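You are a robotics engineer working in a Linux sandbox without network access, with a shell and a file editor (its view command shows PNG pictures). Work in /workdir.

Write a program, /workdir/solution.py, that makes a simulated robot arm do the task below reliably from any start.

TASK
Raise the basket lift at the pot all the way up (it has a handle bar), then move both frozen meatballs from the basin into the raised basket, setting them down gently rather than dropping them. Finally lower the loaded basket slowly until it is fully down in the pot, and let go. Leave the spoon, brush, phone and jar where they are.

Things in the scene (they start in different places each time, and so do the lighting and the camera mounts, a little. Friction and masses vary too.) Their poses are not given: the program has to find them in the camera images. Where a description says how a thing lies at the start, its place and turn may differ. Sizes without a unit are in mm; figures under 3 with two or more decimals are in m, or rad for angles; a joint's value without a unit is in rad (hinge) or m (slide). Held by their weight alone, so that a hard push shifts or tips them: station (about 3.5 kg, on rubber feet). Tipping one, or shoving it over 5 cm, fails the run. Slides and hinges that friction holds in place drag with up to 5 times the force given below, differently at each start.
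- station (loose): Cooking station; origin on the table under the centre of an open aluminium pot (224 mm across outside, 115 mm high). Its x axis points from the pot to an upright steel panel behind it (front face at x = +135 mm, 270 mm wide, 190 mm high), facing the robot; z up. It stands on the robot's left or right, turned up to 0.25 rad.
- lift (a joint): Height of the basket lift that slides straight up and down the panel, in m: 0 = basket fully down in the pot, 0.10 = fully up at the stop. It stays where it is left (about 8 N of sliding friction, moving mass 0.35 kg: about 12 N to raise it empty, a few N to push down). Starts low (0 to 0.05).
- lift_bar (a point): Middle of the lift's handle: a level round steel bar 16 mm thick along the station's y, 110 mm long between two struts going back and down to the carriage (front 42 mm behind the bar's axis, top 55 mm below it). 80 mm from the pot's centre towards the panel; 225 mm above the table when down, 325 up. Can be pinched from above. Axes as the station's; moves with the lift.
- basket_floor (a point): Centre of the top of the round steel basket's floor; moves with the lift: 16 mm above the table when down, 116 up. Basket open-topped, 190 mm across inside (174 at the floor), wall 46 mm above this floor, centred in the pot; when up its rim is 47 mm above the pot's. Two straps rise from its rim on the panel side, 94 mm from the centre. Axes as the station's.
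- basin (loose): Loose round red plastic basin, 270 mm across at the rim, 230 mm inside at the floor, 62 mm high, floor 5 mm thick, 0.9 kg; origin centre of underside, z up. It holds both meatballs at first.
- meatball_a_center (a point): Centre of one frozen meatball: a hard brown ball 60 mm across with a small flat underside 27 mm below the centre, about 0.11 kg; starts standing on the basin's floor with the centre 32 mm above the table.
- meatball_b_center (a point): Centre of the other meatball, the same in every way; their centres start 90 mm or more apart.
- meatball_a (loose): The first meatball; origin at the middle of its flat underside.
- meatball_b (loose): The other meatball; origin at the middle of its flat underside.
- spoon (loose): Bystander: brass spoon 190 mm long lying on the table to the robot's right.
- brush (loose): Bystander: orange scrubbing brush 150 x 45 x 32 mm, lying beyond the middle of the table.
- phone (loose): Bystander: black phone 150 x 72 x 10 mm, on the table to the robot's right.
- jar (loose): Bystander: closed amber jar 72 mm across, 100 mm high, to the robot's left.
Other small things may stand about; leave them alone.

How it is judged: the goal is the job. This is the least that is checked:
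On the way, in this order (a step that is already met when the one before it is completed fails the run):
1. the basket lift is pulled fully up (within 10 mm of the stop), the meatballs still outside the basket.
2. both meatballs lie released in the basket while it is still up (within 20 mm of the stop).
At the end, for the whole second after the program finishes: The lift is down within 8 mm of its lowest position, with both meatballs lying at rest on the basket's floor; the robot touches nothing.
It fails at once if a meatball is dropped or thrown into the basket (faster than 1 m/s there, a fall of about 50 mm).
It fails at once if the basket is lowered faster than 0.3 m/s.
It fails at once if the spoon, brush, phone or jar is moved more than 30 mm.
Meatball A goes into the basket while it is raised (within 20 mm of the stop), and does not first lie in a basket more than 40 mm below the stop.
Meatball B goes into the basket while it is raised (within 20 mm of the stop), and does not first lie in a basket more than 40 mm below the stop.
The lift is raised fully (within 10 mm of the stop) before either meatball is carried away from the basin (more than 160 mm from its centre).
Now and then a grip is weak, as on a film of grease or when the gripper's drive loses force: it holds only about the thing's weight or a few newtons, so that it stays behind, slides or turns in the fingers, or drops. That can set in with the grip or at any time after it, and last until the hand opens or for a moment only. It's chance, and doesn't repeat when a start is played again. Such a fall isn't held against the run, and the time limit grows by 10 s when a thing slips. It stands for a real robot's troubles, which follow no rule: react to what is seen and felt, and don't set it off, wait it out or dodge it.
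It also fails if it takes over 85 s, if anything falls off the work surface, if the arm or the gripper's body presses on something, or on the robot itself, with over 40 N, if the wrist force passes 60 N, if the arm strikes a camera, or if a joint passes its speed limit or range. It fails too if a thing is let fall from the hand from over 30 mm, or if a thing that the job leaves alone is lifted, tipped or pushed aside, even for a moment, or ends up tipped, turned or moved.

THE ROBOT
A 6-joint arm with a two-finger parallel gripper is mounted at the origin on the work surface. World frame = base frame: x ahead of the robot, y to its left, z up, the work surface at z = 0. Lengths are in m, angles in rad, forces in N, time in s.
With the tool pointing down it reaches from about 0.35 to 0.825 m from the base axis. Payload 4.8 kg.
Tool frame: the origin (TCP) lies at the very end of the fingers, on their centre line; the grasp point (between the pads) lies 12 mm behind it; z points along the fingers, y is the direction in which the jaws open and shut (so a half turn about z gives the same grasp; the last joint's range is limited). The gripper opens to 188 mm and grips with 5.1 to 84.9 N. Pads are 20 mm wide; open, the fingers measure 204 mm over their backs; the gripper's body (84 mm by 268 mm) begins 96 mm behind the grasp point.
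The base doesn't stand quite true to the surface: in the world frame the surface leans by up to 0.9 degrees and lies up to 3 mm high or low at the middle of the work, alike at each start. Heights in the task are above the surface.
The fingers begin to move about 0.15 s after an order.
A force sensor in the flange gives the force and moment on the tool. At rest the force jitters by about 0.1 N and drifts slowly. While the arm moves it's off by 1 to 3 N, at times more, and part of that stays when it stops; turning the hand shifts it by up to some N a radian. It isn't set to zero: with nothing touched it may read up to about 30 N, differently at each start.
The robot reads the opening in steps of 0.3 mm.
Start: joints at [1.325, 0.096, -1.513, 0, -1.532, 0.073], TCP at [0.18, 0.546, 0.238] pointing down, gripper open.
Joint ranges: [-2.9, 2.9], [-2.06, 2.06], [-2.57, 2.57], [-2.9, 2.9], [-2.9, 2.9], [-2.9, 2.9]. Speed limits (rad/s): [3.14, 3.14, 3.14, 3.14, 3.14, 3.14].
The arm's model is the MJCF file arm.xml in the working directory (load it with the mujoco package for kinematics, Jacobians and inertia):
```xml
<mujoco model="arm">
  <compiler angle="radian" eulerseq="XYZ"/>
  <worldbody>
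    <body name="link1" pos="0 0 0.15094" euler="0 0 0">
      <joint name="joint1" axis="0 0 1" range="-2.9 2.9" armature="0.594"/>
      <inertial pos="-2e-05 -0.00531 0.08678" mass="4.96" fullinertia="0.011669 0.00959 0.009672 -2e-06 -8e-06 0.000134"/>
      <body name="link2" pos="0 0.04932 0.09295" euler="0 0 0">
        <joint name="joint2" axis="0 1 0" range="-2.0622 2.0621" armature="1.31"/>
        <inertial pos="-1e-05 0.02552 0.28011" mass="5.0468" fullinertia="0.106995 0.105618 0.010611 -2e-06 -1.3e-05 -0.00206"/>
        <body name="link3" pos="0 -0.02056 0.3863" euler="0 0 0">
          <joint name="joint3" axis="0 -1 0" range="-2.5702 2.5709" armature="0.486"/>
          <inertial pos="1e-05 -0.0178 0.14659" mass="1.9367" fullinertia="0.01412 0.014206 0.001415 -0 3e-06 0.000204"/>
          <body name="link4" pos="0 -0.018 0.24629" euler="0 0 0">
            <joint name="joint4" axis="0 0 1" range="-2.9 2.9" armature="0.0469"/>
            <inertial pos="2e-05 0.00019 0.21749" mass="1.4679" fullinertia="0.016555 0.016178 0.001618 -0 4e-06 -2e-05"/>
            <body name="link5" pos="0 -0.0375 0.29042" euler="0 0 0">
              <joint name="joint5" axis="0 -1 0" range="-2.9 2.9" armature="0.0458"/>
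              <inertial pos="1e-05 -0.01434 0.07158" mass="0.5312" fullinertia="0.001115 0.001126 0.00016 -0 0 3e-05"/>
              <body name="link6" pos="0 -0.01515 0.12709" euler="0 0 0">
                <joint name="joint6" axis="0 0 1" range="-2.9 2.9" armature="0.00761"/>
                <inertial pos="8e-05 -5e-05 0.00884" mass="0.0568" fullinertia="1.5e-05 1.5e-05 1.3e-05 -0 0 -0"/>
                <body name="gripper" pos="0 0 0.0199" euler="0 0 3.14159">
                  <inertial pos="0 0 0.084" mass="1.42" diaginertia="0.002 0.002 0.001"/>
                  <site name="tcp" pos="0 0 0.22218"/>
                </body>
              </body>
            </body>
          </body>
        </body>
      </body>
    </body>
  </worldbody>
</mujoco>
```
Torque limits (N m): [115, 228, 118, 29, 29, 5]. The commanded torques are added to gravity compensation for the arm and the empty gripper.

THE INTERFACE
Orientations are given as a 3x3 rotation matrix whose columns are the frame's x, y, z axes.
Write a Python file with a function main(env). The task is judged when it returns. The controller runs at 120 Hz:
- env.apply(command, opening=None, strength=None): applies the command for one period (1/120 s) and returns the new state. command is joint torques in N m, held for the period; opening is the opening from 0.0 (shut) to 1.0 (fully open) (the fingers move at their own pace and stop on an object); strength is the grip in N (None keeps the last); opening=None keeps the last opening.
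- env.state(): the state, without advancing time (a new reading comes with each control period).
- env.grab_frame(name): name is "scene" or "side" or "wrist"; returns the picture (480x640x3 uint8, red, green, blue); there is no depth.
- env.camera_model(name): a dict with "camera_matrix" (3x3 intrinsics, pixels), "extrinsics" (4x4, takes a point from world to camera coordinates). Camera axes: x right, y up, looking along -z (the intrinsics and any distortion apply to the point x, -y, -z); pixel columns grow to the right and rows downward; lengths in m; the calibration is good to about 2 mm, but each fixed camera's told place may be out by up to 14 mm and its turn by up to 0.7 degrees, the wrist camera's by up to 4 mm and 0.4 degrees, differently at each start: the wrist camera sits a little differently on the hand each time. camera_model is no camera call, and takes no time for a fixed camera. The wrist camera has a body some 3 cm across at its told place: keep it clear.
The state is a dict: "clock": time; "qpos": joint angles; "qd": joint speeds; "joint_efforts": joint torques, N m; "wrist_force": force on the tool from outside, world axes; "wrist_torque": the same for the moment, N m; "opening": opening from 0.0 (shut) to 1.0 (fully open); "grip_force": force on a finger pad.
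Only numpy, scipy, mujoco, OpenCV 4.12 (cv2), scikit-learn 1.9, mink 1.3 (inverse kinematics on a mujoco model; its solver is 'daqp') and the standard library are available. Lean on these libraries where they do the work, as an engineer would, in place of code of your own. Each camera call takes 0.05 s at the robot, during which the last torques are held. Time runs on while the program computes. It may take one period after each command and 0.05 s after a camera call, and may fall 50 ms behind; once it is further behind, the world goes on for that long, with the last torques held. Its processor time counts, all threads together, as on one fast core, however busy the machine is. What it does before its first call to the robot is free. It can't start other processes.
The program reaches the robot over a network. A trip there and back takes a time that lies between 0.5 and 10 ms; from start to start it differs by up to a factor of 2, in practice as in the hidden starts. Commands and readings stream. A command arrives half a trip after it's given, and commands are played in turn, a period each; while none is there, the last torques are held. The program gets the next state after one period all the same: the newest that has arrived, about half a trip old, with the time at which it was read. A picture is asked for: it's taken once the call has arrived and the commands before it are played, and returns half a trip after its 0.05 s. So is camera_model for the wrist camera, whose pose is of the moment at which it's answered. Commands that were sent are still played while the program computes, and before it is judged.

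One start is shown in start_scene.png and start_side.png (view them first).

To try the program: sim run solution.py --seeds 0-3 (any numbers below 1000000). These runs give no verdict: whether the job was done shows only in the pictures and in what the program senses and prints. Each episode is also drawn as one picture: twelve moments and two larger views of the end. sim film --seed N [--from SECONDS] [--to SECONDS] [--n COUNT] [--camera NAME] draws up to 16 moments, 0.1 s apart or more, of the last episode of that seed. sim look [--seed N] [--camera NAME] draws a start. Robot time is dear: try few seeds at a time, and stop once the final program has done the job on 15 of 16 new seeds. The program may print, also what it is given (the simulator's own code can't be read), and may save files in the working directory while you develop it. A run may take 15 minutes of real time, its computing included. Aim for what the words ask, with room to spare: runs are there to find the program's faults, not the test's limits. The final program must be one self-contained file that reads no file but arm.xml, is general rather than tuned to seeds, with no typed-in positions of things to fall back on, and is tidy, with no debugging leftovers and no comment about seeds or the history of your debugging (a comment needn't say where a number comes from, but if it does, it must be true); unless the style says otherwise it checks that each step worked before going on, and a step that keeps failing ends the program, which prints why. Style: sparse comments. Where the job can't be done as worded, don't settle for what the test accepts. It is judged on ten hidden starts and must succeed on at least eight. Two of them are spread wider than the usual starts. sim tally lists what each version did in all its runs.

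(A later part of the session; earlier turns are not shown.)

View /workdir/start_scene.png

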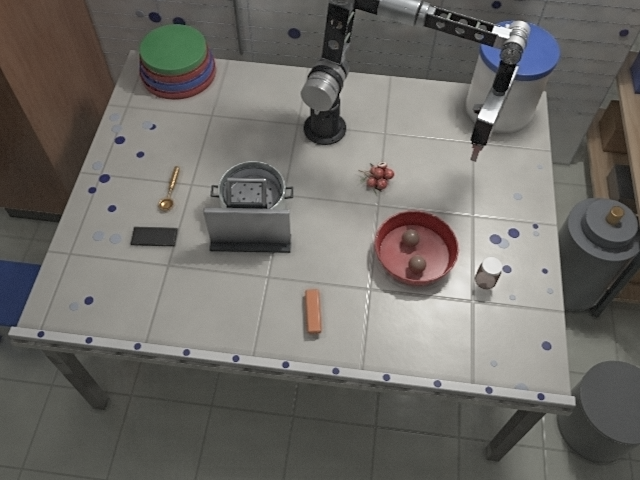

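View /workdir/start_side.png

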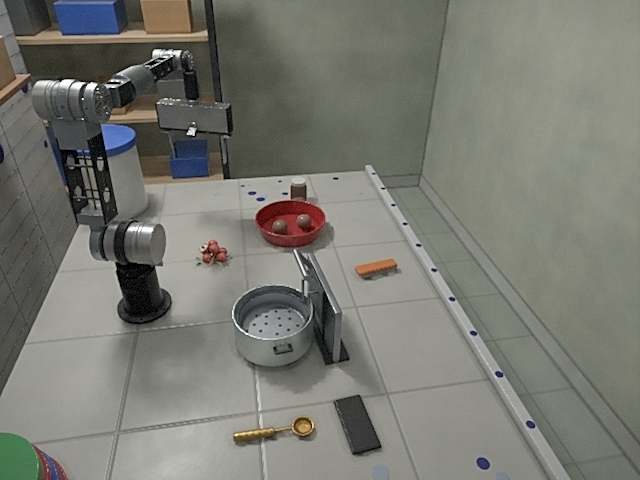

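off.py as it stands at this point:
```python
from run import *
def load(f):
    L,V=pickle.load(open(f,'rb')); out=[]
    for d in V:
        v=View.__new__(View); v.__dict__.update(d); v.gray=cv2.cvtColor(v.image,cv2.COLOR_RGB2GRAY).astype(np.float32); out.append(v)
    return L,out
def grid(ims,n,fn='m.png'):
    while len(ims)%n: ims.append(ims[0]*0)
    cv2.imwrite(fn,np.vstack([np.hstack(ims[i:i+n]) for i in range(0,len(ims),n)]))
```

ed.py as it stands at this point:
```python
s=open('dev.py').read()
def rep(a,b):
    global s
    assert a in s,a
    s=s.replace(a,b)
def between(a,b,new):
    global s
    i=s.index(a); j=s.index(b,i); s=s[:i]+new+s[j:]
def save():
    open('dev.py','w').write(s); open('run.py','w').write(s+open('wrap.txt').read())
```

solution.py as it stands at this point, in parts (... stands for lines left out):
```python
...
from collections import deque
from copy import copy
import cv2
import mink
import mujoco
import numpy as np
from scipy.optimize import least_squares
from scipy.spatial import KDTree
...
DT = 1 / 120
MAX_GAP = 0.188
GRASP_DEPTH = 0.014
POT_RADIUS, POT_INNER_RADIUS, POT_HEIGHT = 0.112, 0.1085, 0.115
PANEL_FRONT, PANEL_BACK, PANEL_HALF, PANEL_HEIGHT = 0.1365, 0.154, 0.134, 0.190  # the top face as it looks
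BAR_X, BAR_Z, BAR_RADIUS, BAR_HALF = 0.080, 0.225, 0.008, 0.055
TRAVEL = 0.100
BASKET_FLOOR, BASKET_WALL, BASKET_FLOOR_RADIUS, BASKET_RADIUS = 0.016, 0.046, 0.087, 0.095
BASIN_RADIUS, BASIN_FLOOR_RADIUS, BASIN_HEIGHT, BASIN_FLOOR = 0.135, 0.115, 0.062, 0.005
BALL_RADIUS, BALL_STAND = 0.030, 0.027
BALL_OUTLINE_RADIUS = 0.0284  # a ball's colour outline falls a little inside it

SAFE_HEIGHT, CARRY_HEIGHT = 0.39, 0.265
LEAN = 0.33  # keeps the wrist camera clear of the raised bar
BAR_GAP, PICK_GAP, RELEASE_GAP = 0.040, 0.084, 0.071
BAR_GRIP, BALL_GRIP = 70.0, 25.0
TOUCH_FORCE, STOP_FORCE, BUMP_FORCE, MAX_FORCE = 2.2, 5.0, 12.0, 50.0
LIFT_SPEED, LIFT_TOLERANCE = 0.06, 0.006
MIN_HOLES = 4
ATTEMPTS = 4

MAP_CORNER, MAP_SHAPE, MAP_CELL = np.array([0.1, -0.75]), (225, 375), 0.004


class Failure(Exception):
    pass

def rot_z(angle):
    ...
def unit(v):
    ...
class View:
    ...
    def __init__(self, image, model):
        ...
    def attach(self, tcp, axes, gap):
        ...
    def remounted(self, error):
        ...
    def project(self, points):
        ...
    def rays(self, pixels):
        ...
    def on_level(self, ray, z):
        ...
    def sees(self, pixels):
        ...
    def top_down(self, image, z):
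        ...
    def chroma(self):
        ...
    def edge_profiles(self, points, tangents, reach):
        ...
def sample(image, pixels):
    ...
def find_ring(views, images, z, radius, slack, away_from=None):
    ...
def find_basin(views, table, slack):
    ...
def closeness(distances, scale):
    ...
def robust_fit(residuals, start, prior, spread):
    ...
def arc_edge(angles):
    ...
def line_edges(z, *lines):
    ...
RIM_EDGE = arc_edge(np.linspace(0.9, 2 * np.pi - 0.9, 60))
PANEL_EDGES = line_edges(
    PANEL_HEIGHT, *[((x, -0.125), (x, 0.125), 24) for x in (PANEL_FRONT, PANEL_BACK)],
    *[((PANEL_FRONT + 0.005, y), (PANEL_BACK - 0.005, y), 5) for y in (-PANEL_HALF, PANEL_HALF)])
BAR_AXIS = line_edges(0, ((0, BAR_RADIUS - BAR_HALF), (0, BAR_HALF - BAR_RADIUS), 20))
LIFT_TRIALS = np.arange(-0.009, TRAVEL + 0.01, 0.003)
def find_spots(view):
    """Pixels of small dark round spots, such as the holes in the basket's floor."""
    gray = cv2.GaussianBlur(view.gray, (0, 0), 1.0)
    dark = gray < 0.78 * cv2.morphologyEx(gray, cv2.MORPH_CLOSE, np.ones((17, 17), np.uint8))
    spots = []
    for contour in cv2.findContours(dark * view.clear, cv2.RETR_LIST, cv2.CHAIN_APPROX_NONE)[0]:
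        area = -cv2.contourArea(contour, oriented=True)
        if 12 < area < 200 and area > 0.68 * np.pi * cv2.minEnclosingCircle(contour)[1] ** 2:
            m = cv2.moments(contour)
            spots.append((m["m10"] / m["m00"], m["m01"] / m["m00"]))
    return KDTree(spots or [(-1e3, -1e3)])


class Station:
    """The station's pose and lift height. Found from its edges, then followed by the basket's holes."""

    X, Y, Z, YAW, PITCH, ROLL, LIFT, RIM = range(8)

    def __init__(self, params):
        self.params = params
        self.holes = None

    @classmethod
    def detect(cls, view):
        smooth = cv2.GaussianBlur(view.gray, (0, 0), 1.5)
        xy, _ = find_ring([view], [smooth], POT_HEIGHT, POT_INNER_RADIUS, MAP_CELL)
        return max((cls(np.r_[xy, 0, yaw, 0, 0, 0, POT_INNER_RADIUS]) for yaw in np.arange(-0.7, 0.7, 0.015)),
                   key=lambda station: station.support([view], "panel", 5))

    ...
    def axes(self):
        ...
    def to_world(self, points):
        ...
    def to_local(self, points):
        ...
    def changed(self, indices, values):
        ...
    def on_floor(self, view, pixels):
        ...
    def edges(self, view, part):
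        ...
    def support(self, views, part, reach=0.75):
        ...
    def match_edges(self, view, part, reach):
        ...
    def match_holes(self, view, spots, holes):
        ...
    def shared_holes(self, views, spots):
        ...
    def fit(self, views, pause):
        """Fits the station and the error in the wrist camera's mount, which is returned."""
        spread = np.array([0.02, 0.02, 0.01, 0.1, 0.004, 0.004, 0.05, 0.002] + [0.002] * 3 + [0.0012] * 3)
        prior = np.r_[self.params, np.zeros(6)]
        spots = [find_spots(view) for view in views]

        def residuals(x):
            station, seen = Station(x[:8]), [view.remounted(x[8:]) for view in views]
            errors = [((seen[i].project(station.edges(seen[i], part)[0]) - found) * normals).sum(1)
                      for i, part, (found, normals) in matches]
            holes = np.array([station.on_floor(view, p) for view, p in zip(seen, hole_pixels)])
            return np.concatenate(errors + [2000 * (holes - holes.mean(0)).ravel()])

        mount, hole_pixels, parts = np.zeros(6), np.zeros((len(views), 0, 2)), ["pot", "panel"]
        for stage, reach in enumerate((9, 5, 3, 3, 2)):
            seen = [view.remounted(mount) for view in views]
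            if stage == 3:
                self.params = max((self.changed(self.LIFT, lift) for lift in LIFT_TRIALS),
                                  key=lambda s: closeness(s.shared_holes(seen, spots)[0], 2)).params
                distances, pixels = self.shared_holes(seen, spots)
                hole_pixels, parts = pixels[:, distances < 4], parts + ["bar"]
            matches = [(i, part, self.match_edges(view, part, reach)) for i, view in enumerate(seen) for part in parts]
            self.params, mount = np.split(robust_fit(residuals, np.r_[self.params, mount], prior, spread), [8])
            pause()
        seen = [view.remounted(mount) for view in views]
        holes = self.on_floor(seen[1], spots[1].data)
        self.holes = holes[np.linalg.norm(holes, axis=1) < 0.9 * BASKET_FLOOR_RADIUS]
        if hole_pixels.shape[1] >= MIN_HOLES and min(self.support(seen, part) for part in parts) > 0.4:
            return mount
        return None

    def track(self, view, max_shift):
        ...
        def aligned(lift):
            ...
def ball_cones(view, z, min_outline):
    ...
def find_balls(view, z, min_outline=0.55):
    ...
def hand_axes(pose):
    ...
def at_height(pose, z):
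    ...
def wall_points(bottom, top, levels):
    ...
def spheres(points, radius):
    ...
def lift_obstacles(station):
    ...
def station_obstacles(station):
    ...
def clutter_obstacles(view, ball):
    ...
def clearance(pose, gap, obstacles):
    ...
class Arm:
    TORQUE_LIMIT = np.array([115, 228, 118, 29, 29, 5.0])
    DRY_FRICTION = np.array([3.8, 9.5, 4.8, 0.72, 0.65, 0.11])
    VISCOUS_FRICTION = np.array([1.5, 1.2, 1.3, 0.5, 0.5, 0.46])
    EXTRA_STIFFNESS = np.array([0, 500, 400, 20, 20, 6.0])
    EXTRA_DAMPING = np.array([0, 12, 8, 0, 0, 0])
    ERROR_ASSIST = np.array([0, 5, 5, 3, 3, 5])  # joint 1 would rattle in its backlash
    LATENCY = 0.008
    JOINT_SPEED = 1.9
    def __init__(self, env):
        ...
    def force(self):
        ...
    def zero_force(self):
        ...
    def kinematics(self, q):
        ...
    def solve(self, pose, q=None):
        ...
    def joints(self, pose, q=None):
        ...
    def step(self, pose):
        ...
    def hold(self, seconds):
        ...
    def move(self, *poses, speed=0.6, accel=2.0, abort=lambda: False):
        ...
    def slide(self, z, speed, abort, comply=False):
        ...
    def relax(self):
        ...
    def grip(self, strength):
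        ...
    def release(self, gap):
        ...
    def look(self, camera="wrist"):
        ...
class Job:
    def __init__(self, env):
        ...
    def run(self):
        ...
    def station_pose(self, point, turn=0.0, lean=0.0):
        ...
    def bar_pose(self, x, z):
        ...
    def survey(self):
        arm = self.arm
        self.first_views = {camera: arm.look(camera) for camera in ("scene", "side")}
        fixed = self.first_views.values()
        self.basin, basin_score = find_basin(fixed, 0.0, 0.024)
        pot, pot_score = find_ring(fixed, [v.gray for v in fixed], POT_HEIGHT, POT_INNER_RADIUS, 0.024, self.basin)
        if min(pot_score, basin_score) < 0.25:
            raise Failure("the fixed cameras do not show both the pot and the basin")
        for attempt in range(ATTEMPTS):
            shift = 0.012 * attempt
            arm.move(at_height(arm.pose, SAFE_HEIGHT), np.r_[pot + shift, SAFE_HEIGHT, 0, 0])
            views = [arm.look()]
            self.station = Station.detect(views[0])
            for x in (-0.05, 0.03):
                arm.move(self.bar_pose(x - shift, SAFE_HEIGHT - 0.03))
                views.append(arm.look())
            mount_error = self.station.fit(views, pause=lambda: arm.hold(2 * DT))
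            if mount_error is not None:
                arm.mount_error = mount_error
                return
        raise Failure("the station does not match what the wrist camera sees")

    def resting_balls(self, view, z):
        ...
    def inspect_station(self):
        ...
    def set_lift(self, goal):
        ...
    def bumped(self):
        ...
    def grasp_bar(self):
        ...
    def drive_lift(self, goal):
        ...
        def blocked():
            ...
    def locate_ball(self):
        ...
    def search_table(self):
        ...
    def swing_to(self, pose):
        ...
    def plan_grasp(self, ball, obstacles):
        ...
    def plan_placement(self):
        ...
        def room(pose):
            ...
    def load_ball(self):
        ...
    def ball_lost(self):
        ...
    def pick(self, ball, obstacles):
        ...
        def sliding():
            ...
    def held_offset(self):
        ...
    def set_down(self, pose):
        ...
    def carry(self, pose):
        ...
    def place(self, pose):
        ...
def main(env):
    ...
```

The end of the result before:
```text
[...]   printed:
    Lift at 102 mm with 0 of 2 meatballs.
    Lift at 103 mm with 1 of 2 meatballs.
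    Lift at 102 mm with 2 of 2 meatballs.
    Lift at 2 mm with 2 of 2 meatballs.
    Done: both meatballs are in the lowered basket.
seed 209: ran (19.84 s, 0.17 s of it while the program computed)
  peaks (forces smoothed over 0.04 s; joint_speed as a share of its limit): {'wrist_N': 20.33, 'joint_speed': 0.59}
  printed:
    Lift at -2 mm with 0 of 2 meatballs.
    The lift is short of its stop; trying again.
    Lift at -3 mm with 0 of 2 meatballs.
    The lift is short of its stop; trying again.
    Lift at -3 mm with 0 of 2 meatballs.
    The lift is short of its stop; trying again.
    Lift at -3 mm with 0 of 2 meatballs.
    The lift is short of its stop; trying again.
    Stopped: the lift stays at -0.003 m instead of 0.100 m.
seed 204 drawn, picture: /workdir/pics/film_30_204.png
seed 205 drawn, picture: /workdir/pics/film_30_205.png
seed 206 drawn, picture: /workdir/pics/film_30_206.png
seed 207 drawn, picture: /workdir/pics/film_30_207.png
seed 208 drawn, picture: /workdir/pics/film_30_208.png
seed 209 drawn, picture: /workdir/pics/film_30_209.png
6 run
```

```bash
cd /workdir; sed 's/^ATTEMPTS = 4/ATTEMPTS = 1/' run.py > f3.py; sim run f3.py --seeds 209 | tee o.txt; f=$(grep -o 'data/r_.*pkl' o.txt); python -c "
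from off import *
L,V=load('$f'); s=Station.detect(V[2]); m=s.fit(V[2:5],lambda:0); ims=[]
for v in V[2:5]:
    v=v.remounted(m); im=v.image[...,::-1].copy()
    for part in ('pot','panel','bar'):
      for p in v.project(s.edges(v,part)[0]): cv2.circle(im,tuple((p+.5).astype(int)),1,(0,0,255),-1)
    for p in find_spots(v).data: cv2.circle(im,tuple((p+.5).astype(int)),2,(0,255,0),-1)
    ims.append(im)
grid(ims,3)
"
```

View /workdir/m.png

```text
seed 209: ran (6.88 s, 0.12 s of it while the program computed)
  peaks (forces smoothed over 0.04 s; joint_speed as a share of its limit): {'wrist_N': 7.03, 'joint_speed': 0.59}
  printed:
    0.6 coarse [0.54  0.142] 0.5063 [ 0.544 -0.202] 0.7365
    5.3 fit [ 0.5159  0.1213 -0.0049 -0.2872 -0.0023  0.0016 -0.009   0.1113] [ 0.0037 -0.0041 -0.0002 -0.0009 -0.0005  0.0001] 0 13 [0.4185 0.5458 0.4225]
    Stopped: the station does not match what the wrist camera sees.
    data/r_57775.pkl
seed 209 drawn, picture: /workdir/pics/film_31_209.png
1 run
0.0 fit [ 0.5159  0.1213 -0.0049 -0.2872 -0.0023  0.0016 -0.009   0.1113] [ 0.0037 -0.0041 -0.0002 -0.0009 -0.0005  0.0001] 0 13 [0.4185 0.5458 0.4225]
Traceback (most recent call last):
  File "<string>", line 5, in <module>
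    v=v.remounted(m); im=v.image[...,::-1].copy()
  File "/workdir/run.py", line 80, in remounted
    view.origin = self.origin + self.hand_axes @ error[:3]
                                                 ~~~~~^^^^
TypeError: 'NoneType' object is not subscriptable
```

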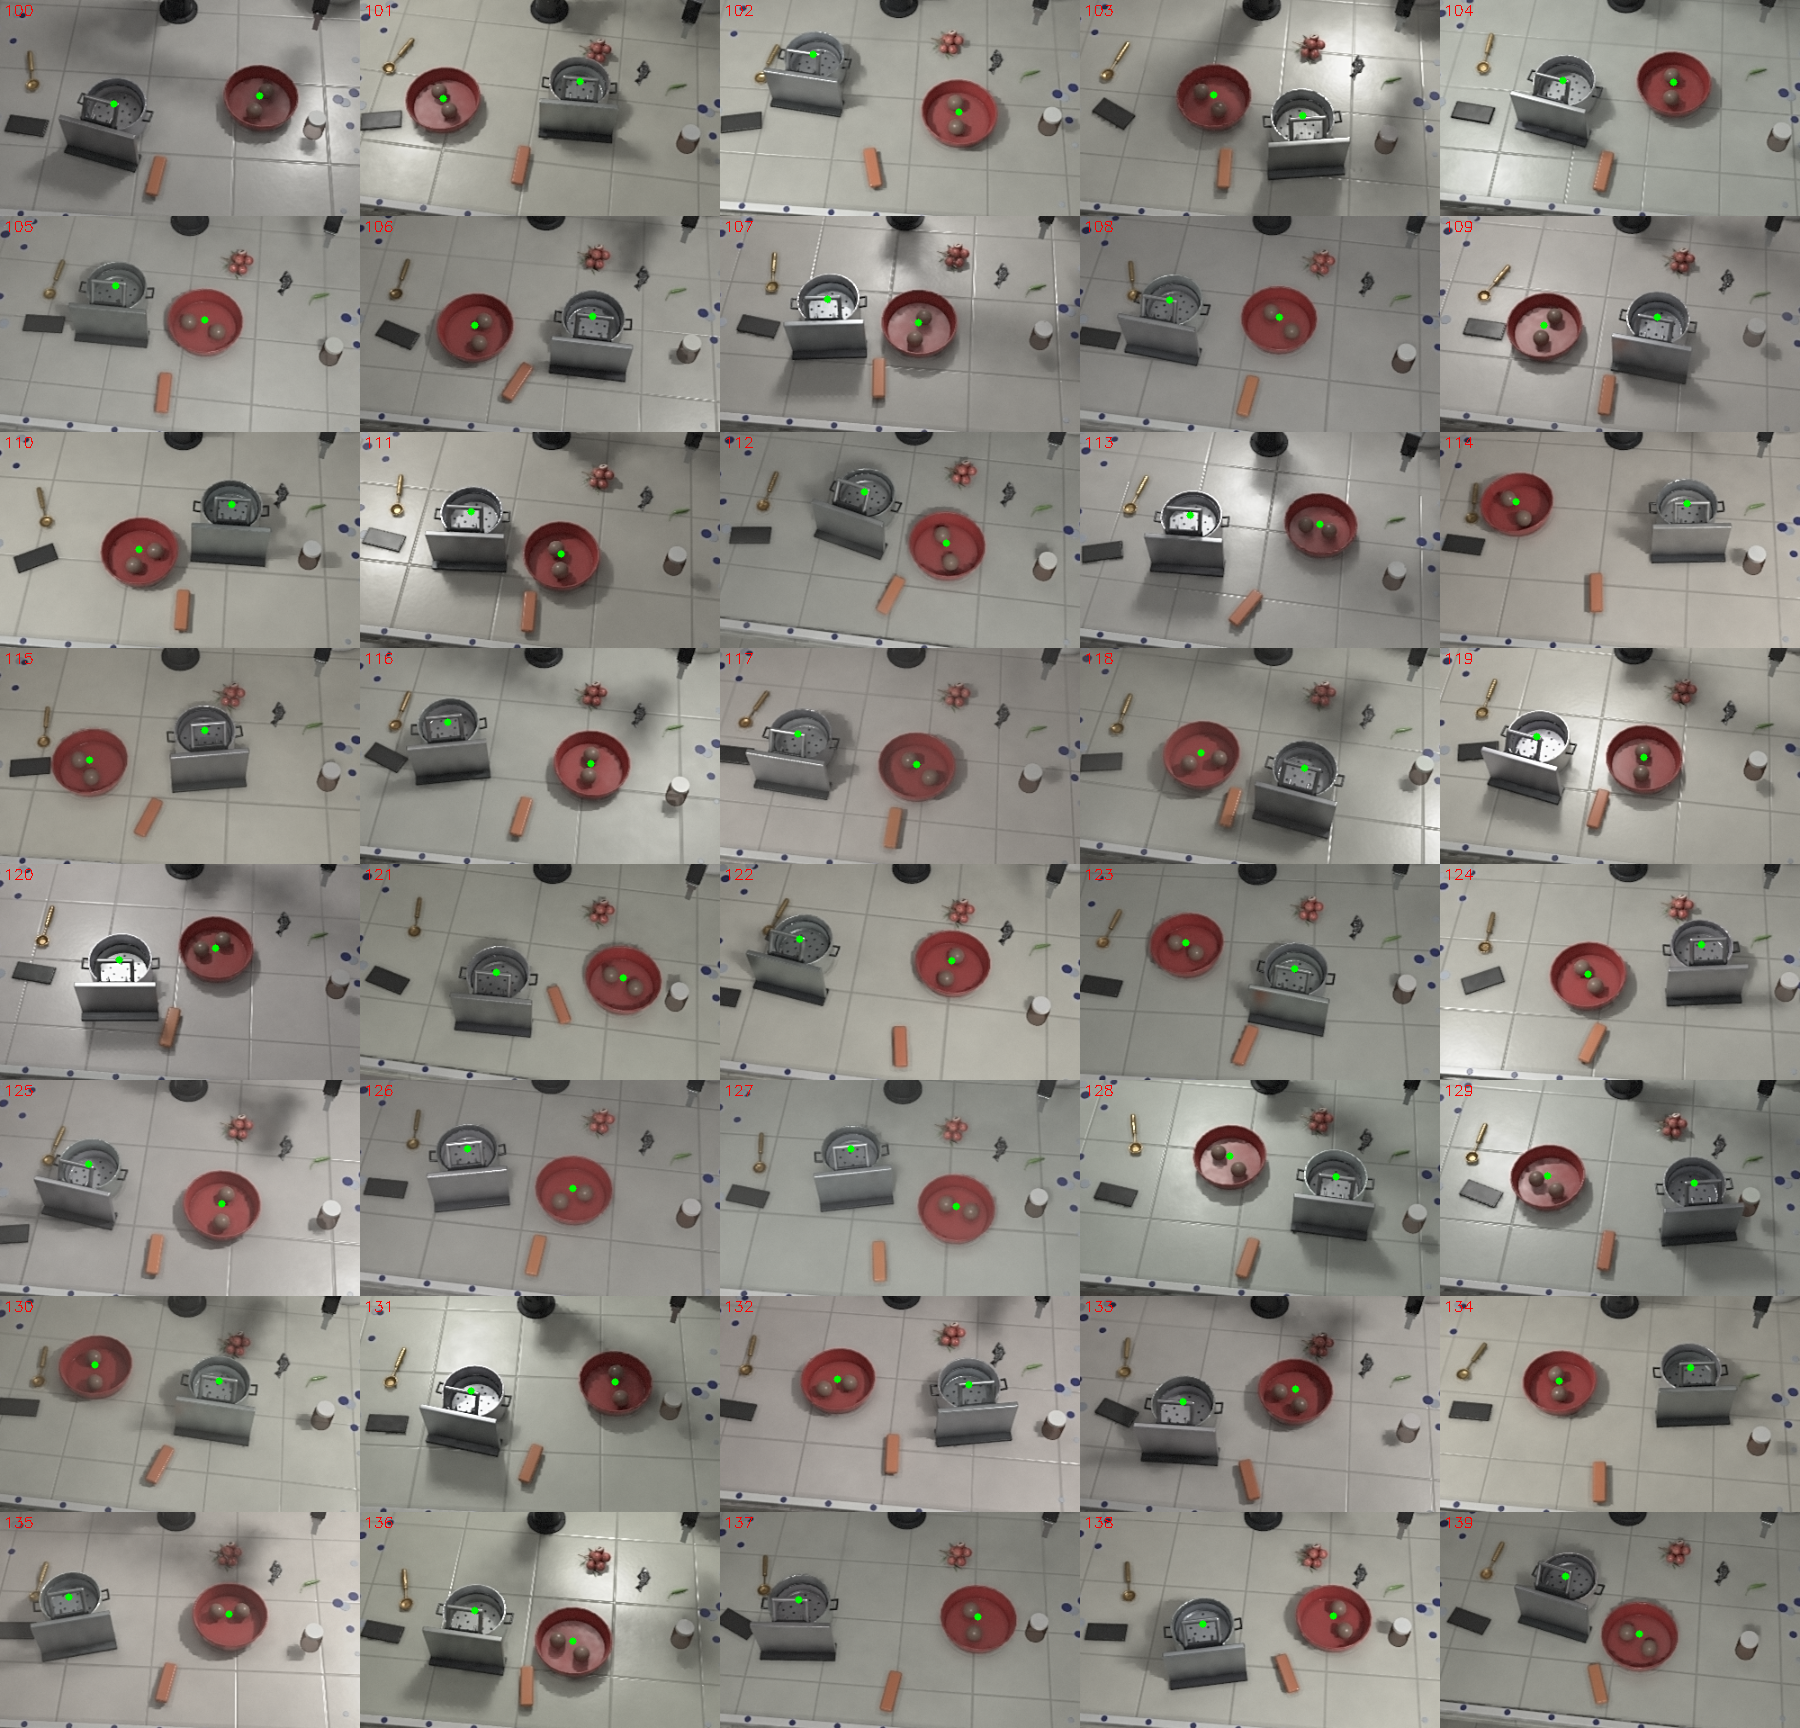

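```bash
cd /workdir; python -c "
from off import *
L,V=load('data/r_57775.pkl'); s=Station.detect(V[2]); print(s.params); ims=[]
for v in V[2:5]:
    im=v.image[...,::-1].copy()
    for part in ('pot','panel'):
      for p in v.project(s.edges(v,part)[0]): cv2.circle(im,tuple((p+.5).astype(int)),1,(0,0,255),-1)
    for p in find_spots(v).data: cv2.circle(im,tuple((p+.5).astype(int)),2,(0,255,0),-1)
    ims.append(im)
grid(ims,3)
"
```

View /workdir/m.png

```text
[ 0.512   0.118   0.     -0.295   0.      0.      0.      0.1085]
```

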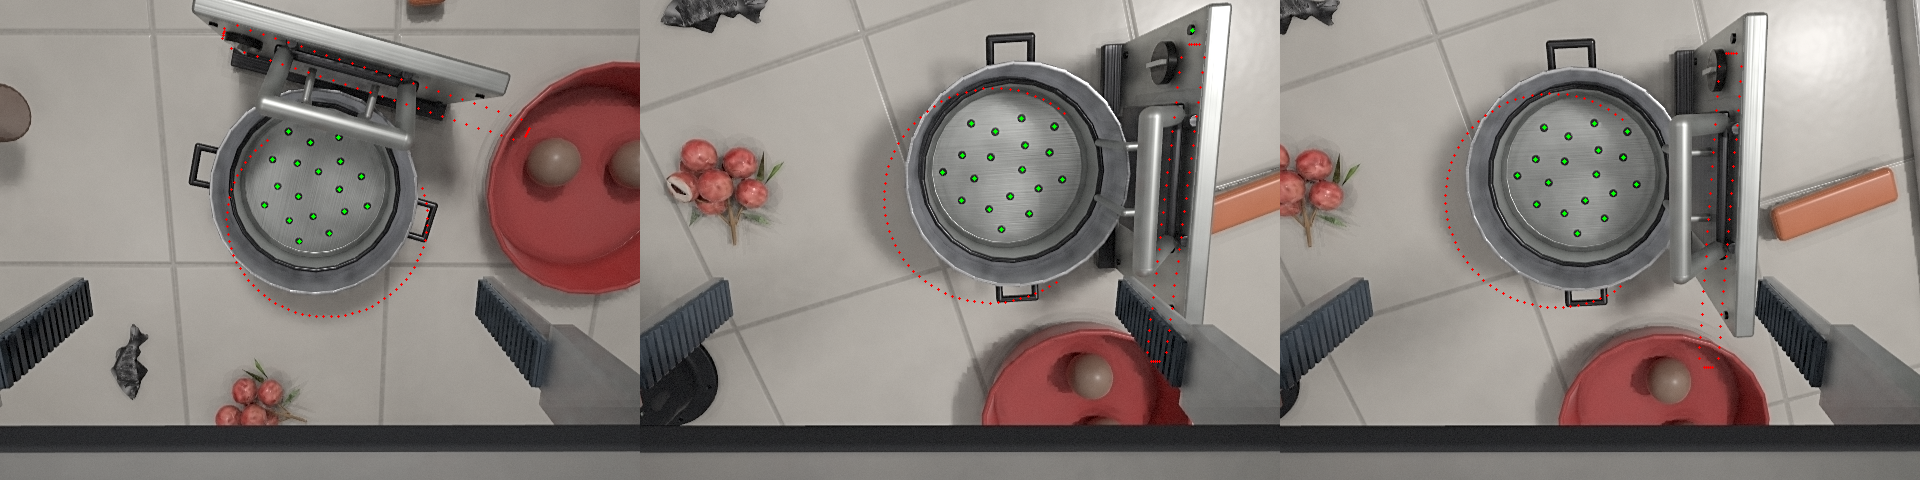

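```bash
cd /workdir; python - <<'E'
from ed import *
between("    def detect(cls","        return max((cls",'''    def detect(cls, view, guess):
        """A first estimate from the thin bright rim near the guess, and from the panel."""
        centres = guess + np.mgrid[-0.06:0.06:0.002, -0.06:0.06:0.002].reshape(2, -1).T
        centres = np.column_stack([centres, np.full(len(centres), POT_HEIGHT)])
        wall, rim = (sample(view.gray, view.project(centres[:, None] + RIM_EDGE[0] * (POT_INNER_RADIUS + step)))
                     for step in (-0.002, 0.0015))
        xy = centres[np.tanh((rim - wall) / 15).sum(1).argmax(), :2]
''')
rep("Station.detect(views[0])","Station.detect(views[0], pot)")
between("        if hole_pixels.shape[1] >= MIN","    def track",'''        edges_agree = all(self.support(seen, part) > least for part, least in MIN_SUPPORT.items())
        return mount if edges_agree and hole_pixels.shape[1] >= 2 * MIN_HOLES else None

''')
rep("MIN_HOLES = 4\n",'MIN_HOLES = 4\nMIN_SUPPORT = {"pot": 0.65, "panel": 0.6, "bar": 0.4}\n')
save()
E
(cat run.py; echo "Job.run=Job.survey") > f3.py
for s in 105 108 117 121 123 127 130 137 111 131; do sim run f3.py --seeds $s | grep -e fit -e Stop -e Error; done
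cat > t8.py <<'E'
from off import *
import run,glob,time
run.DBG=lambda *a:0
r=np.random.default_rng(0)
for f in sorted(glob.glob('data/r_*')):
    V=load(f)[1][2:5]; out=[]
    for k in (1,.6):
        for v in V: v.gray=(v.gray*k+(k<1)*r.normal(0,2,v.gray.shape)).astype(np.float32)
        s=Station.detect(V[0],V[0].pose[:2]+r.uniform(-.02,.02,2)); p0=s.params.copy()
        sup=s.support(V[:1],'panel',5); alt=max(s.changed(3,y).support(V[:1],'panel',5) for y in np.arange(-.7,.7,.015) if abs(y-s.yaw)>.08)
        m=s.fit(V,lambda:0); out.append((m is not None,s.params,s.params-p0,sup,alt))
    print(f[7:12],out[0][0],out[1][0],out[0][2][[0,1,3]],(out[1][1]-out[0][1])[[0,1,2,3,6]],'%.2f %.2f'%out[0][3:],(V[0].pose[:2]-s.params[:2]))
E
python t8.py
```

```text
    6.5 fit [ 0.4391 -0.2254  0.0006  0.0059  0.0055 -0.0011  0.025   0.1079] [-0.0004 -0.0035  0.0001  0.0008 -0.0015 -0.0016] 18 18 [0.9798 0.9695 0.7536]
    6.9 fit [ 0.5214 -0.299  -0.0053 -0.0804  0.0068  0.0004  0.0142  0.1086] [ 0.0032 -0.      0.      0.0008 -0.001   0.0012] 17 18 [0.959  0.9225 0.7587]
    7.0 fit [ 0.5249 -0.3264 -0.0055 -0.0679  0.004  -0.0086  0.0175  0.1089] [-0.0004 -0.0011 -0.     -0.0003  0.0002  0.0007] 18 18 [0.9387 0.9695 0.7236]
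    6.2 fit [ 0.5998 -0.1149 -0.0007  0.0426  0.0044  0.0014  0.0133  0.108 ] [-0.0016 -0.0022  0.     -0.0003 -0.0001 -0.0009] 17 18 [0.8924 0.9589 0.8199]
    5.3 fit [ 0.5486  0.1735 -0.0028 -0.1583  0.0057  0.004   0.0128  0.1085] [ 0.0006  0.0005 -0.0001  0.0003 -0.0009 -0.0005] 17 18 [0.9643 0.9628 0.7178]
    6.0 fit [ 0.4042 -0.1561 -0.0057  0.2107  0.0077 -0.0033  0.0237  0.1089] [ 0.0007  0.0021  0.0002  0.002  -0.0017  0.0004] 18 18 [0.9739 0.9293 0.7118]
    5.3 fit [ 0.4571  0.1686 -0.0028 -0.043   0.0054  0.0011  0.0179  0.1081] [ 0.0023 -0.004  -0.0002  0.0005 -0.0007 -0.0015] 17 18 [0.9794 0.9741 0.7969]
    7.1 fit [ 0.5294 -0.3425 -0.0009  0.0613  0.0062 -0.0017  0.0145  0.1081] [-0.0035 -0.0018  0.0001 -0.0002  0.0008  0.0011] 18 18 [0.9714 0.962  0.7505]
    6.5 fit [ 0.4964 -0.2331 -0.      0.0833  0.0064 -0.0036  0.0313  0.1081] [ 0.0012 -0.0004 -0.0001 -0.0001 -0.0002 -0.0014] 15 18 [0.9707 0.8928 0.7452]
    6.5 fit [ 0.518  -0.1933 -0.0021 -0.1711  0.0067 -0.0017  0.0068  0.108 ] [-0.0018  0.0012 -0.0002  0.0011  0.0002 -0.0008] 15 17 [0.9607 0.9033 0.6881]
12707 True True [ 0.0005 -0.0016  0.0015] [-0.0001 -0.     -0.0001 -0.0012  0.0001] 0.93 0.63 [ 0.0092 -0.0074]
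14550 True True [-0.002  -0.0007 -0.0111] [ 0.      0.      0.0001 -0.0002 -0.    ] 0.94 0.68 [0.0139 0.0073]
24903 True True [0.0021 0.0007 0.0072] [0.     0.0001 0.0001 0.0007 0.    ] 0.93 0.69 [0.0155 0.0078]
27695 True True [ 0.0014 -0.0001 -0.0107] [ 0.     -0.      0.     -0.0003  0.0001] 0.93 0.64 [-0.0054  0.001 ]
27797 True True [ 0.0031  0.0022 -0.0171] [ 0.      0.     -0.0001  0.0001  0.0001] 0.94 0.66 [0.0109 0.0144]
29940 True True [-0.0046 -0.0031  0.0217] [-0.     -0.      0.     -0.0002 -0.    ] 0.94 0.76 [ 0.0015 -0.0042]
3657. True True [-0.0036 -0.0007 -0.0068] [ 0.     -0.     -0.0001 -0.0003  0.    ] 0.93 0.63 [-0.0031 -0.0115]
43566 True True [-0.0002  0.0029  0.016 ] [-0.      0.0001  0.      0.0002 -0.0001] 0.94 0.79 [-0.007  -0.0126]
46490 True True [-0.0021  0.0026  0.0225] [ 0.      0.     -0.0001  0.0003 -0.0001] 0.94 0.67 [0.0002 0.0088]
57775 True True [-0.0003 -0.0009  0.0226] [-0.     -0.     -0.      0.     -0.0001] 0.93 0.73 [-0.0025  0.0102]
58913 True True [ 0.0005 -0.0013  0.0205] [-0.     -0.     -0.0002 -0.0005 -0.0001] 0.95 0.66 [ 0.009  -0.0191]
64281 True True [ 0.0005 -0.0012  0.0007] [-0.     -0.      0.     -0.0001  0.0002] 0.90 0.61 [-0.015 -0.007]
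64616 True True [-0.0034  0.001   0.0069] [ 0.      0.     -0.0001  0.0004  0.    ] 0.93 0.66 [-0.0072 -0.004 ]
68589 True True [ 0.0018 -0.0004 -0.0111] [-0.      0.      0.      0.0004 -0.    ] 0.92 0.60 [0.0077 0.003 ]
72327 True True [ 0.0002 -0.0001  0.0167] [-0.0001 -0.     -0.0001 -0.0004 -0.    ] 0.95 0.68 [0.0074 0.0085]
76773 True True [-0.0013  0.0022 -0.0128] [-0.      0.0001 -0.0001  0.      0.0001] 0.94 0.64 [-0.0088 -0.0037]
77702 True True [ 0.0013 -0.0047  0.0049] [ 0.     -0.     -0.     -0.0001  0.    ] 0.94 0.60 [ 0.0116 -0.0085]
85118 True True [-0.002   0.0004 -0.0089] [-0.      0.0001  0.      0.0003  0.0001] 0.94 0.68 [ 0.0035 -0.0073]
87825 True True [ 0.0002  0.0048 -0.003 ] [-0.      0.      0.     -0.     -0.0001] 0.95 0.70 [-0.009  -0.0146]
92733 True True [-0.0003  0.0028 -0.0024] [-0.     -0.     -0.0001 -0.0002  0.0001] 0.95 0.65 [ 0.0099 -0.0183]
92845 True True [-0.0042  0.0012  0.026 ] [-0.      0.0001 -0.      0.0005 -0.0001] 0.94 0.72 [-0.0094 -0.0156]
9289. True True [-0.0007 -0.002   0.01  ] [ 0.      0.0001 -0.     -0.0013  0.0005] 0.91 0.73 [-0.0164 -0.0019]
92924 True True [0.0039 0.0007 0.0089] [ 0.0001 -0.     -0.0002  0.0004  0.0002] 0.93 0.70 [-0.0087 -0.0114]
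```

```bash
cd /workdir; grep -v '^ *DBG(' dev.py > solution.py; sim run solution.py --seeds 300-305 | tee a.txt | grep -v drawn
```

```text
seed 300: ran (52.38 s, 0.23 s of it while the program computed)
  peaks (forces smoothed over 0.04 s; joint_speed as a share of its limit): {'wrist_N': 21.01, 'joint_speed': 0.6}
  printed:
    Lift at 102 mm with 0 of 2 meatballs.
    Lift at 102 mm with 1 of 2 meatballs.
    Lift at 102 mm with 2 of 2 meatballs.
    Lift at 2 mm with 2 of 2 meatballs.
    Done: both meatballs are in the lowered basket.
seed 301: ran (51.33 s, 0.17 s of it while the program computed)
  peaks (forces smoothed over 0.04 s; joint_speed as a share of its limit): {'wrist_N': 23.5, 'joint_speed': 0.61}
  printed:
    Lift at 102 mm with 0 of 2 meatballs.
    Lift at 102 mm with 0 of 2 meatballs.
    Something is in the way in the basket; looking again.
    Lift at 101 mm with 0 of 2 meatballs.
    Something is in the way in the basket; looking again.
    Lift at 101 mm with 0 of 2 meatballs.
    Something is in the way in the basket; looking again.
    Lift at 101 mm with 0 of 2 meatballs.
    Something is in the way in the basket; looking again.
    Lift at 101 mm with 0 of 2 meatballs.
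    Stopped: the meatball cannot be set down in the basket.
seed 302: ran (50.63 s, 0.23 s of it while the program computed)
  peaks (forces smoothed over 0.04 s; joint_speed as a share of its limit): {'wrist_N': 23.02, 'joint_speed': 0.63}
  printed:
    Lift at 101 mm with 0 of 2 meatballs.
    Lift at 102 mm with 1 of 2 meatballs.
    Lift at 101 mm with 2 of 2 meatballs.
    Lift at 2 mm with 2 of 2 meatballs.
    Done: both meatballs are in the lowered basket.
seed 303: ran (47.18 s, 0.16 s of it while the program computed)
  peaks (forces smoothed over 0.04 s; joint_speed as a share of its limit): {'wrist_N': 22.18, 'joint_speed': 0.63}
  printed:
    Lift at 101 mm with 0 of 2 meatballs.
    Lift at 101 mm with 1 of 2 meatballs.
    Lift at 100 mm with 2 of 2 meatballs.
    Lift at 1 mm with 2 of 2 meatballs.
    Done: both meatballs are in the lowered basket.
seed 304: ran (46.38 s, 0.16 s of it while the program computed)
  peaks (forces smoothed over 0.04 s; joint_speed as a share of its limit): {'wrist_N': 23.61, 'joint_speed': 0.6}
  printed:
    Lift at 101 mm with 0 of 2 meatballs.
    Lift at 101 mm with 1 of 2 meatballs.
    Lift at 100 mm with 2 of 2 meatballs.
    Lift at 1 mm with 2 of 2 meatballs.
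    Done: both meatballs are in the lowered basket.
seed 305: ran (47.78 s, 0.16 s of it while the program computed)
  peaks (forces smoothed over 0.04 s; joint_speed as a share of its limit): {'wrist_N': 23.6, 'joint_speed': 0.61}
  printed:
    Lift at 101 mm with 0 of 2 meatballs.
    Lift at 101 mm with 1 of 2 meatballs.
    Lift at 101 mm with 2 of 2 meatballs.
    Lift at 2 mm with 2 of 2 meatballs.
    Done: both meatballs are in the lowered basket.
6 run
```

```bash
cd /workdir; sim film --seed 301 --from 17 --to 39 --n 16 --camera wrist | tee o.txt; cp $(awk '{print $2}' o.txt) m.png; cp pics/film_*_301.png p.png
```

View /workdir/m.png

View /workdir/p.png

```text
picture: /workdir/pics/part_1_301.png
```

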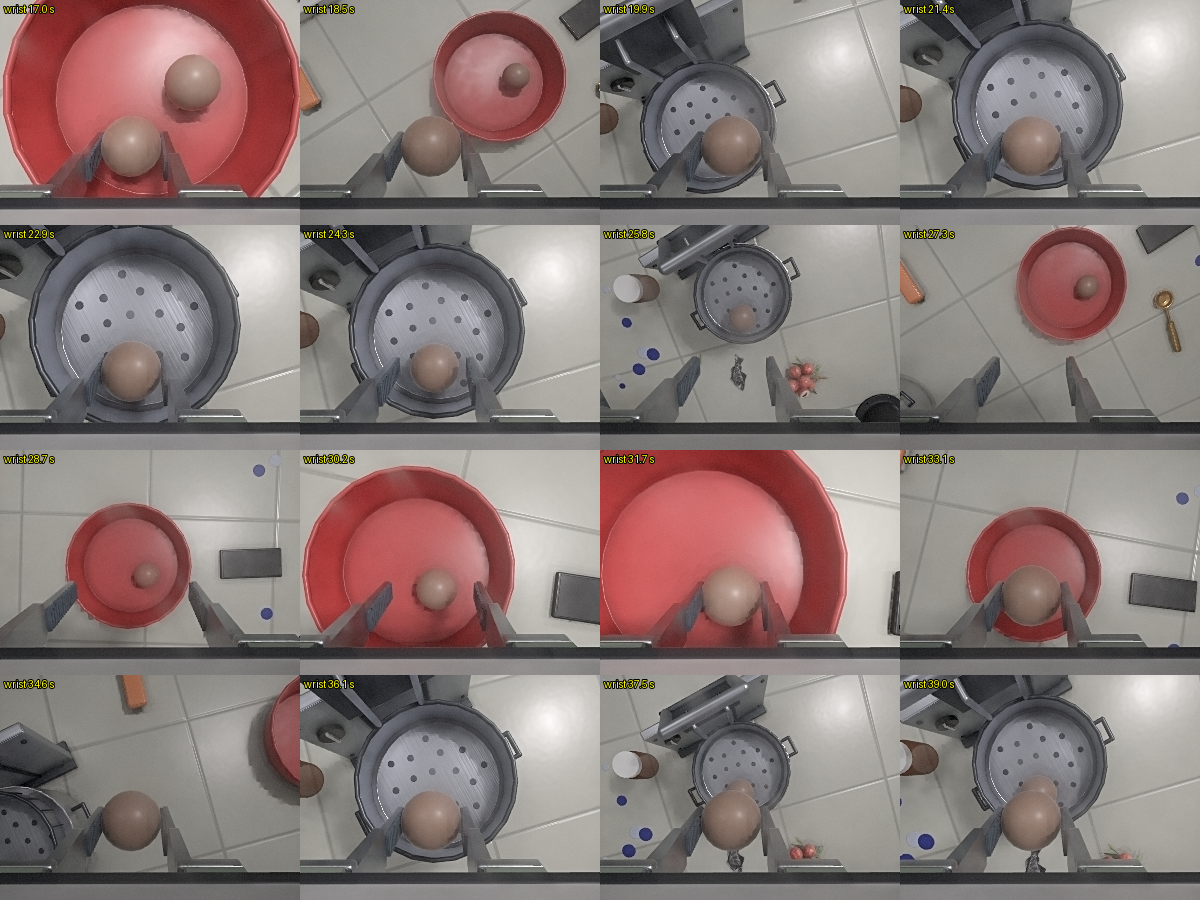

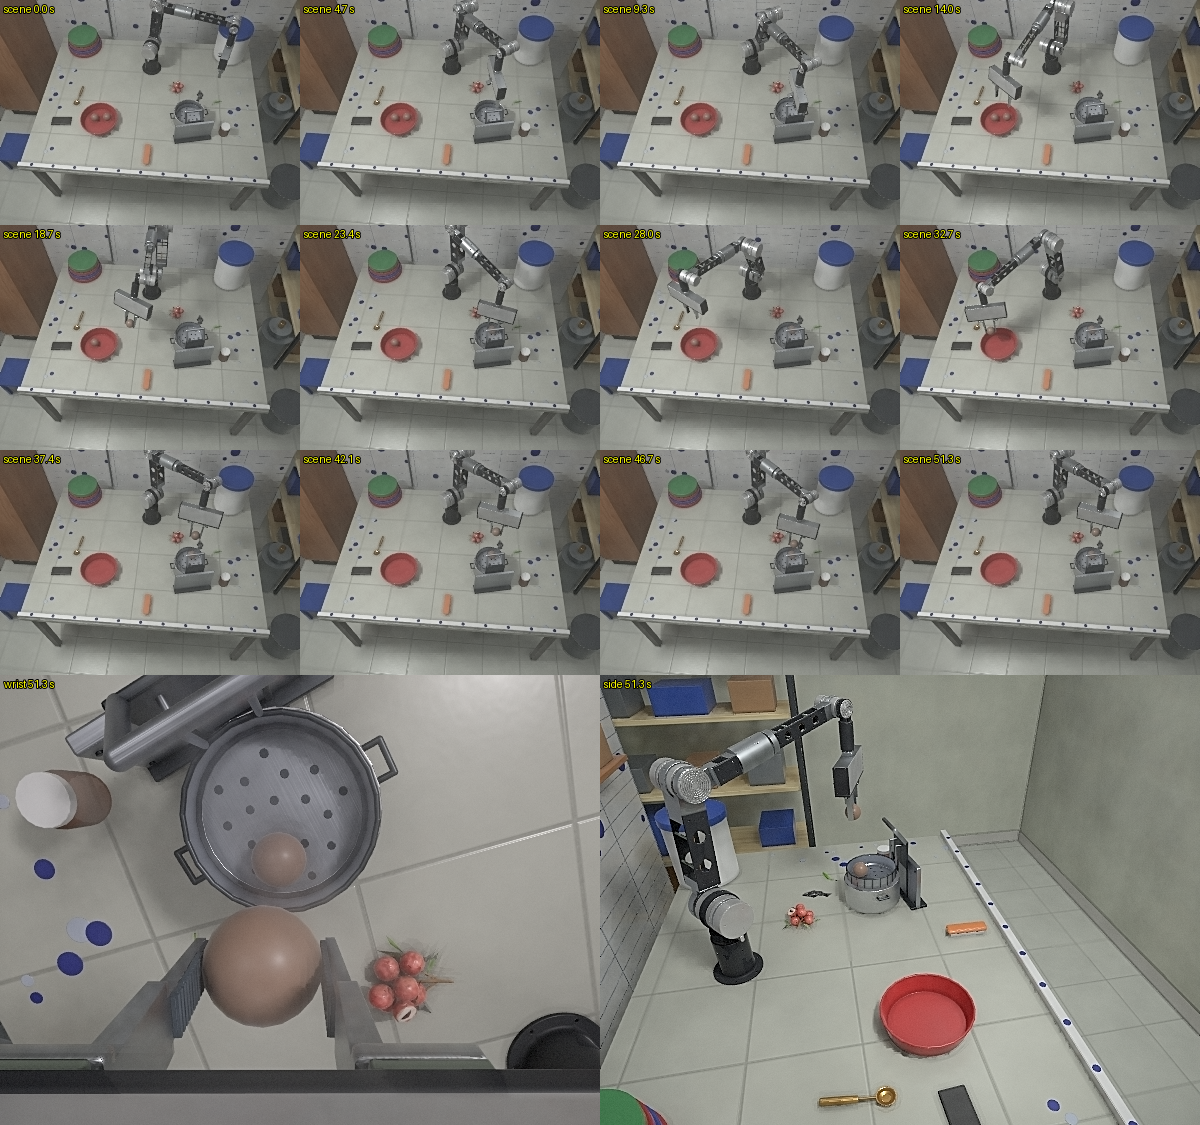

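```bash
cd /workdir; (cat run.py; echo "def _r(s): s.survey(); s.set_lift(TRAVEL); s.load_ball()
Job.run=_r") > f3.py; sim run f3.py --seeds 301 | tee o.txt; f=$(grep -o 'data/r_.*pkl' o.txt); python -c "
from off import *
L,V=load('$f'); ims=[]
W=load('data/r_64281.pkl')[1]
for v in (V[-1],V[-4],W[-1]):
    r,y=v.chroma(); m=(r > 0.06) & (r < 0.55) & (y > 0.04 * r) & (y < 0.2)
    C=lambda a:cv2.applyColorMap(np.clip(a,0,255).astype(np.uint8),cv2.COLORMAP_TURBO)
    ims+=[i[:400,100:560] for i in (v.image[...,::-1],C(r*500+50),C(y*1000+128),C(m*200))]
grid(ims,4)
r,y=V[-1].chroma(); print(r[197,255:345:3].round(2),y[197,255:345:3].round(3),V[-1].gray[197,255:345:3])
"
```

View /workdir/m.png

```text
seed 301: stopped at 9.62 s: the program stopped with an error, or used up its computing time (9.62 s, 0.12 s of it while the program computed)
  peaks (forces smoothed over 0.04 s; joint_speed as a share of its limit): {'wrist_N': 24.01, 'joint_speed': 0.6}
  printed:
    Traceback (most recent call last):
      File "/workdir/f3.py", line 972, in main
        try: _main(env)
             ~~~~~^^^^^
      File "/workdir/f3.py", line 951, in main
        job.run()
        ~~~~~~~^^
      File "/workdir/f3.py", line 976, in _r
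        def _r(s): s.survey(); s.set_lift(TRAVEL); s.load_ball()
                               ~~~~~~~~~~^^^^^^^^
      File "/workdir/f3.py", line 703, in set_lift
        stop_felt = self.grasp_bar() and self.drive_lift(goal)
                                         ~~~~~~~~~~~~~~~^^^^^^
      File "/workdir/f3.py", line 757, in drive_lift
        DBG('stop', r, arm.point[2] - end, slip, arm.force, np.median(drags), arm.gap)
                    ^
    NameError: name 'r' is not defined. Did you mean: '_r'?
    0.6 coarse [0.512 0.322] 0.5075 [ 0.572 -0.334] 0.7602
    5.2 fit [ 0.5044  0.3129 -0.0042  0.2156  0.0081 -0.0029  0.0228  0.1083] [ 0.0022  0.0012 -0.0002  0.0014 -0.0009  0.0002] 14 18 [0.9665 0.9647 0.6215]
    7.3 bar 0.0147 [-0.1209  0.1624 -0.6815]
    8.2 track [0.5047 0.3132 0.2164 0.058 ] 15
    9.1 track [0.5048 0.3133 0.2159 0.0962] 15
    data/r_6684.pkl
seed 301 drawn, picture: /workdir/pics/film_48_301.png
1 run
[-0.01 -0.01 -0.01 -0.02 -0.02 -0.02 -0.02 -0.02 -0.01 -0.01 -0.01 -0.02 -0.02 -0.02 -0.02 -0.02 -0.02 -0.02 -0.02 -0.02 -0.02 -0.02 -0.01 -0.01 -0.01 -0.01 -0.01 -0.02 -0.02 -0.02] [-0.085 -0.081 -0.082 -0.083 -0.083 -0.084 -0.081 -0.085 -0.086 -0.081 -0.076 -0.068 -0.065 -0.063 -0.063 -0.066 -0.069 -0.066 -0.063 -0.063 -0.062 -0.065 -0.067 -0.067 -0.065 -0.065 -0.071 -0.077
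 -0.084 -0.086] [125. 120. 103. 102. 100.  99.  99. 101. 110. 112.  94.  87.  87.  84.  80.  82.  82.  84.  84.  80.  85.  84.  87.  92.  92.  92.  72.  73.  66.  64.]
```

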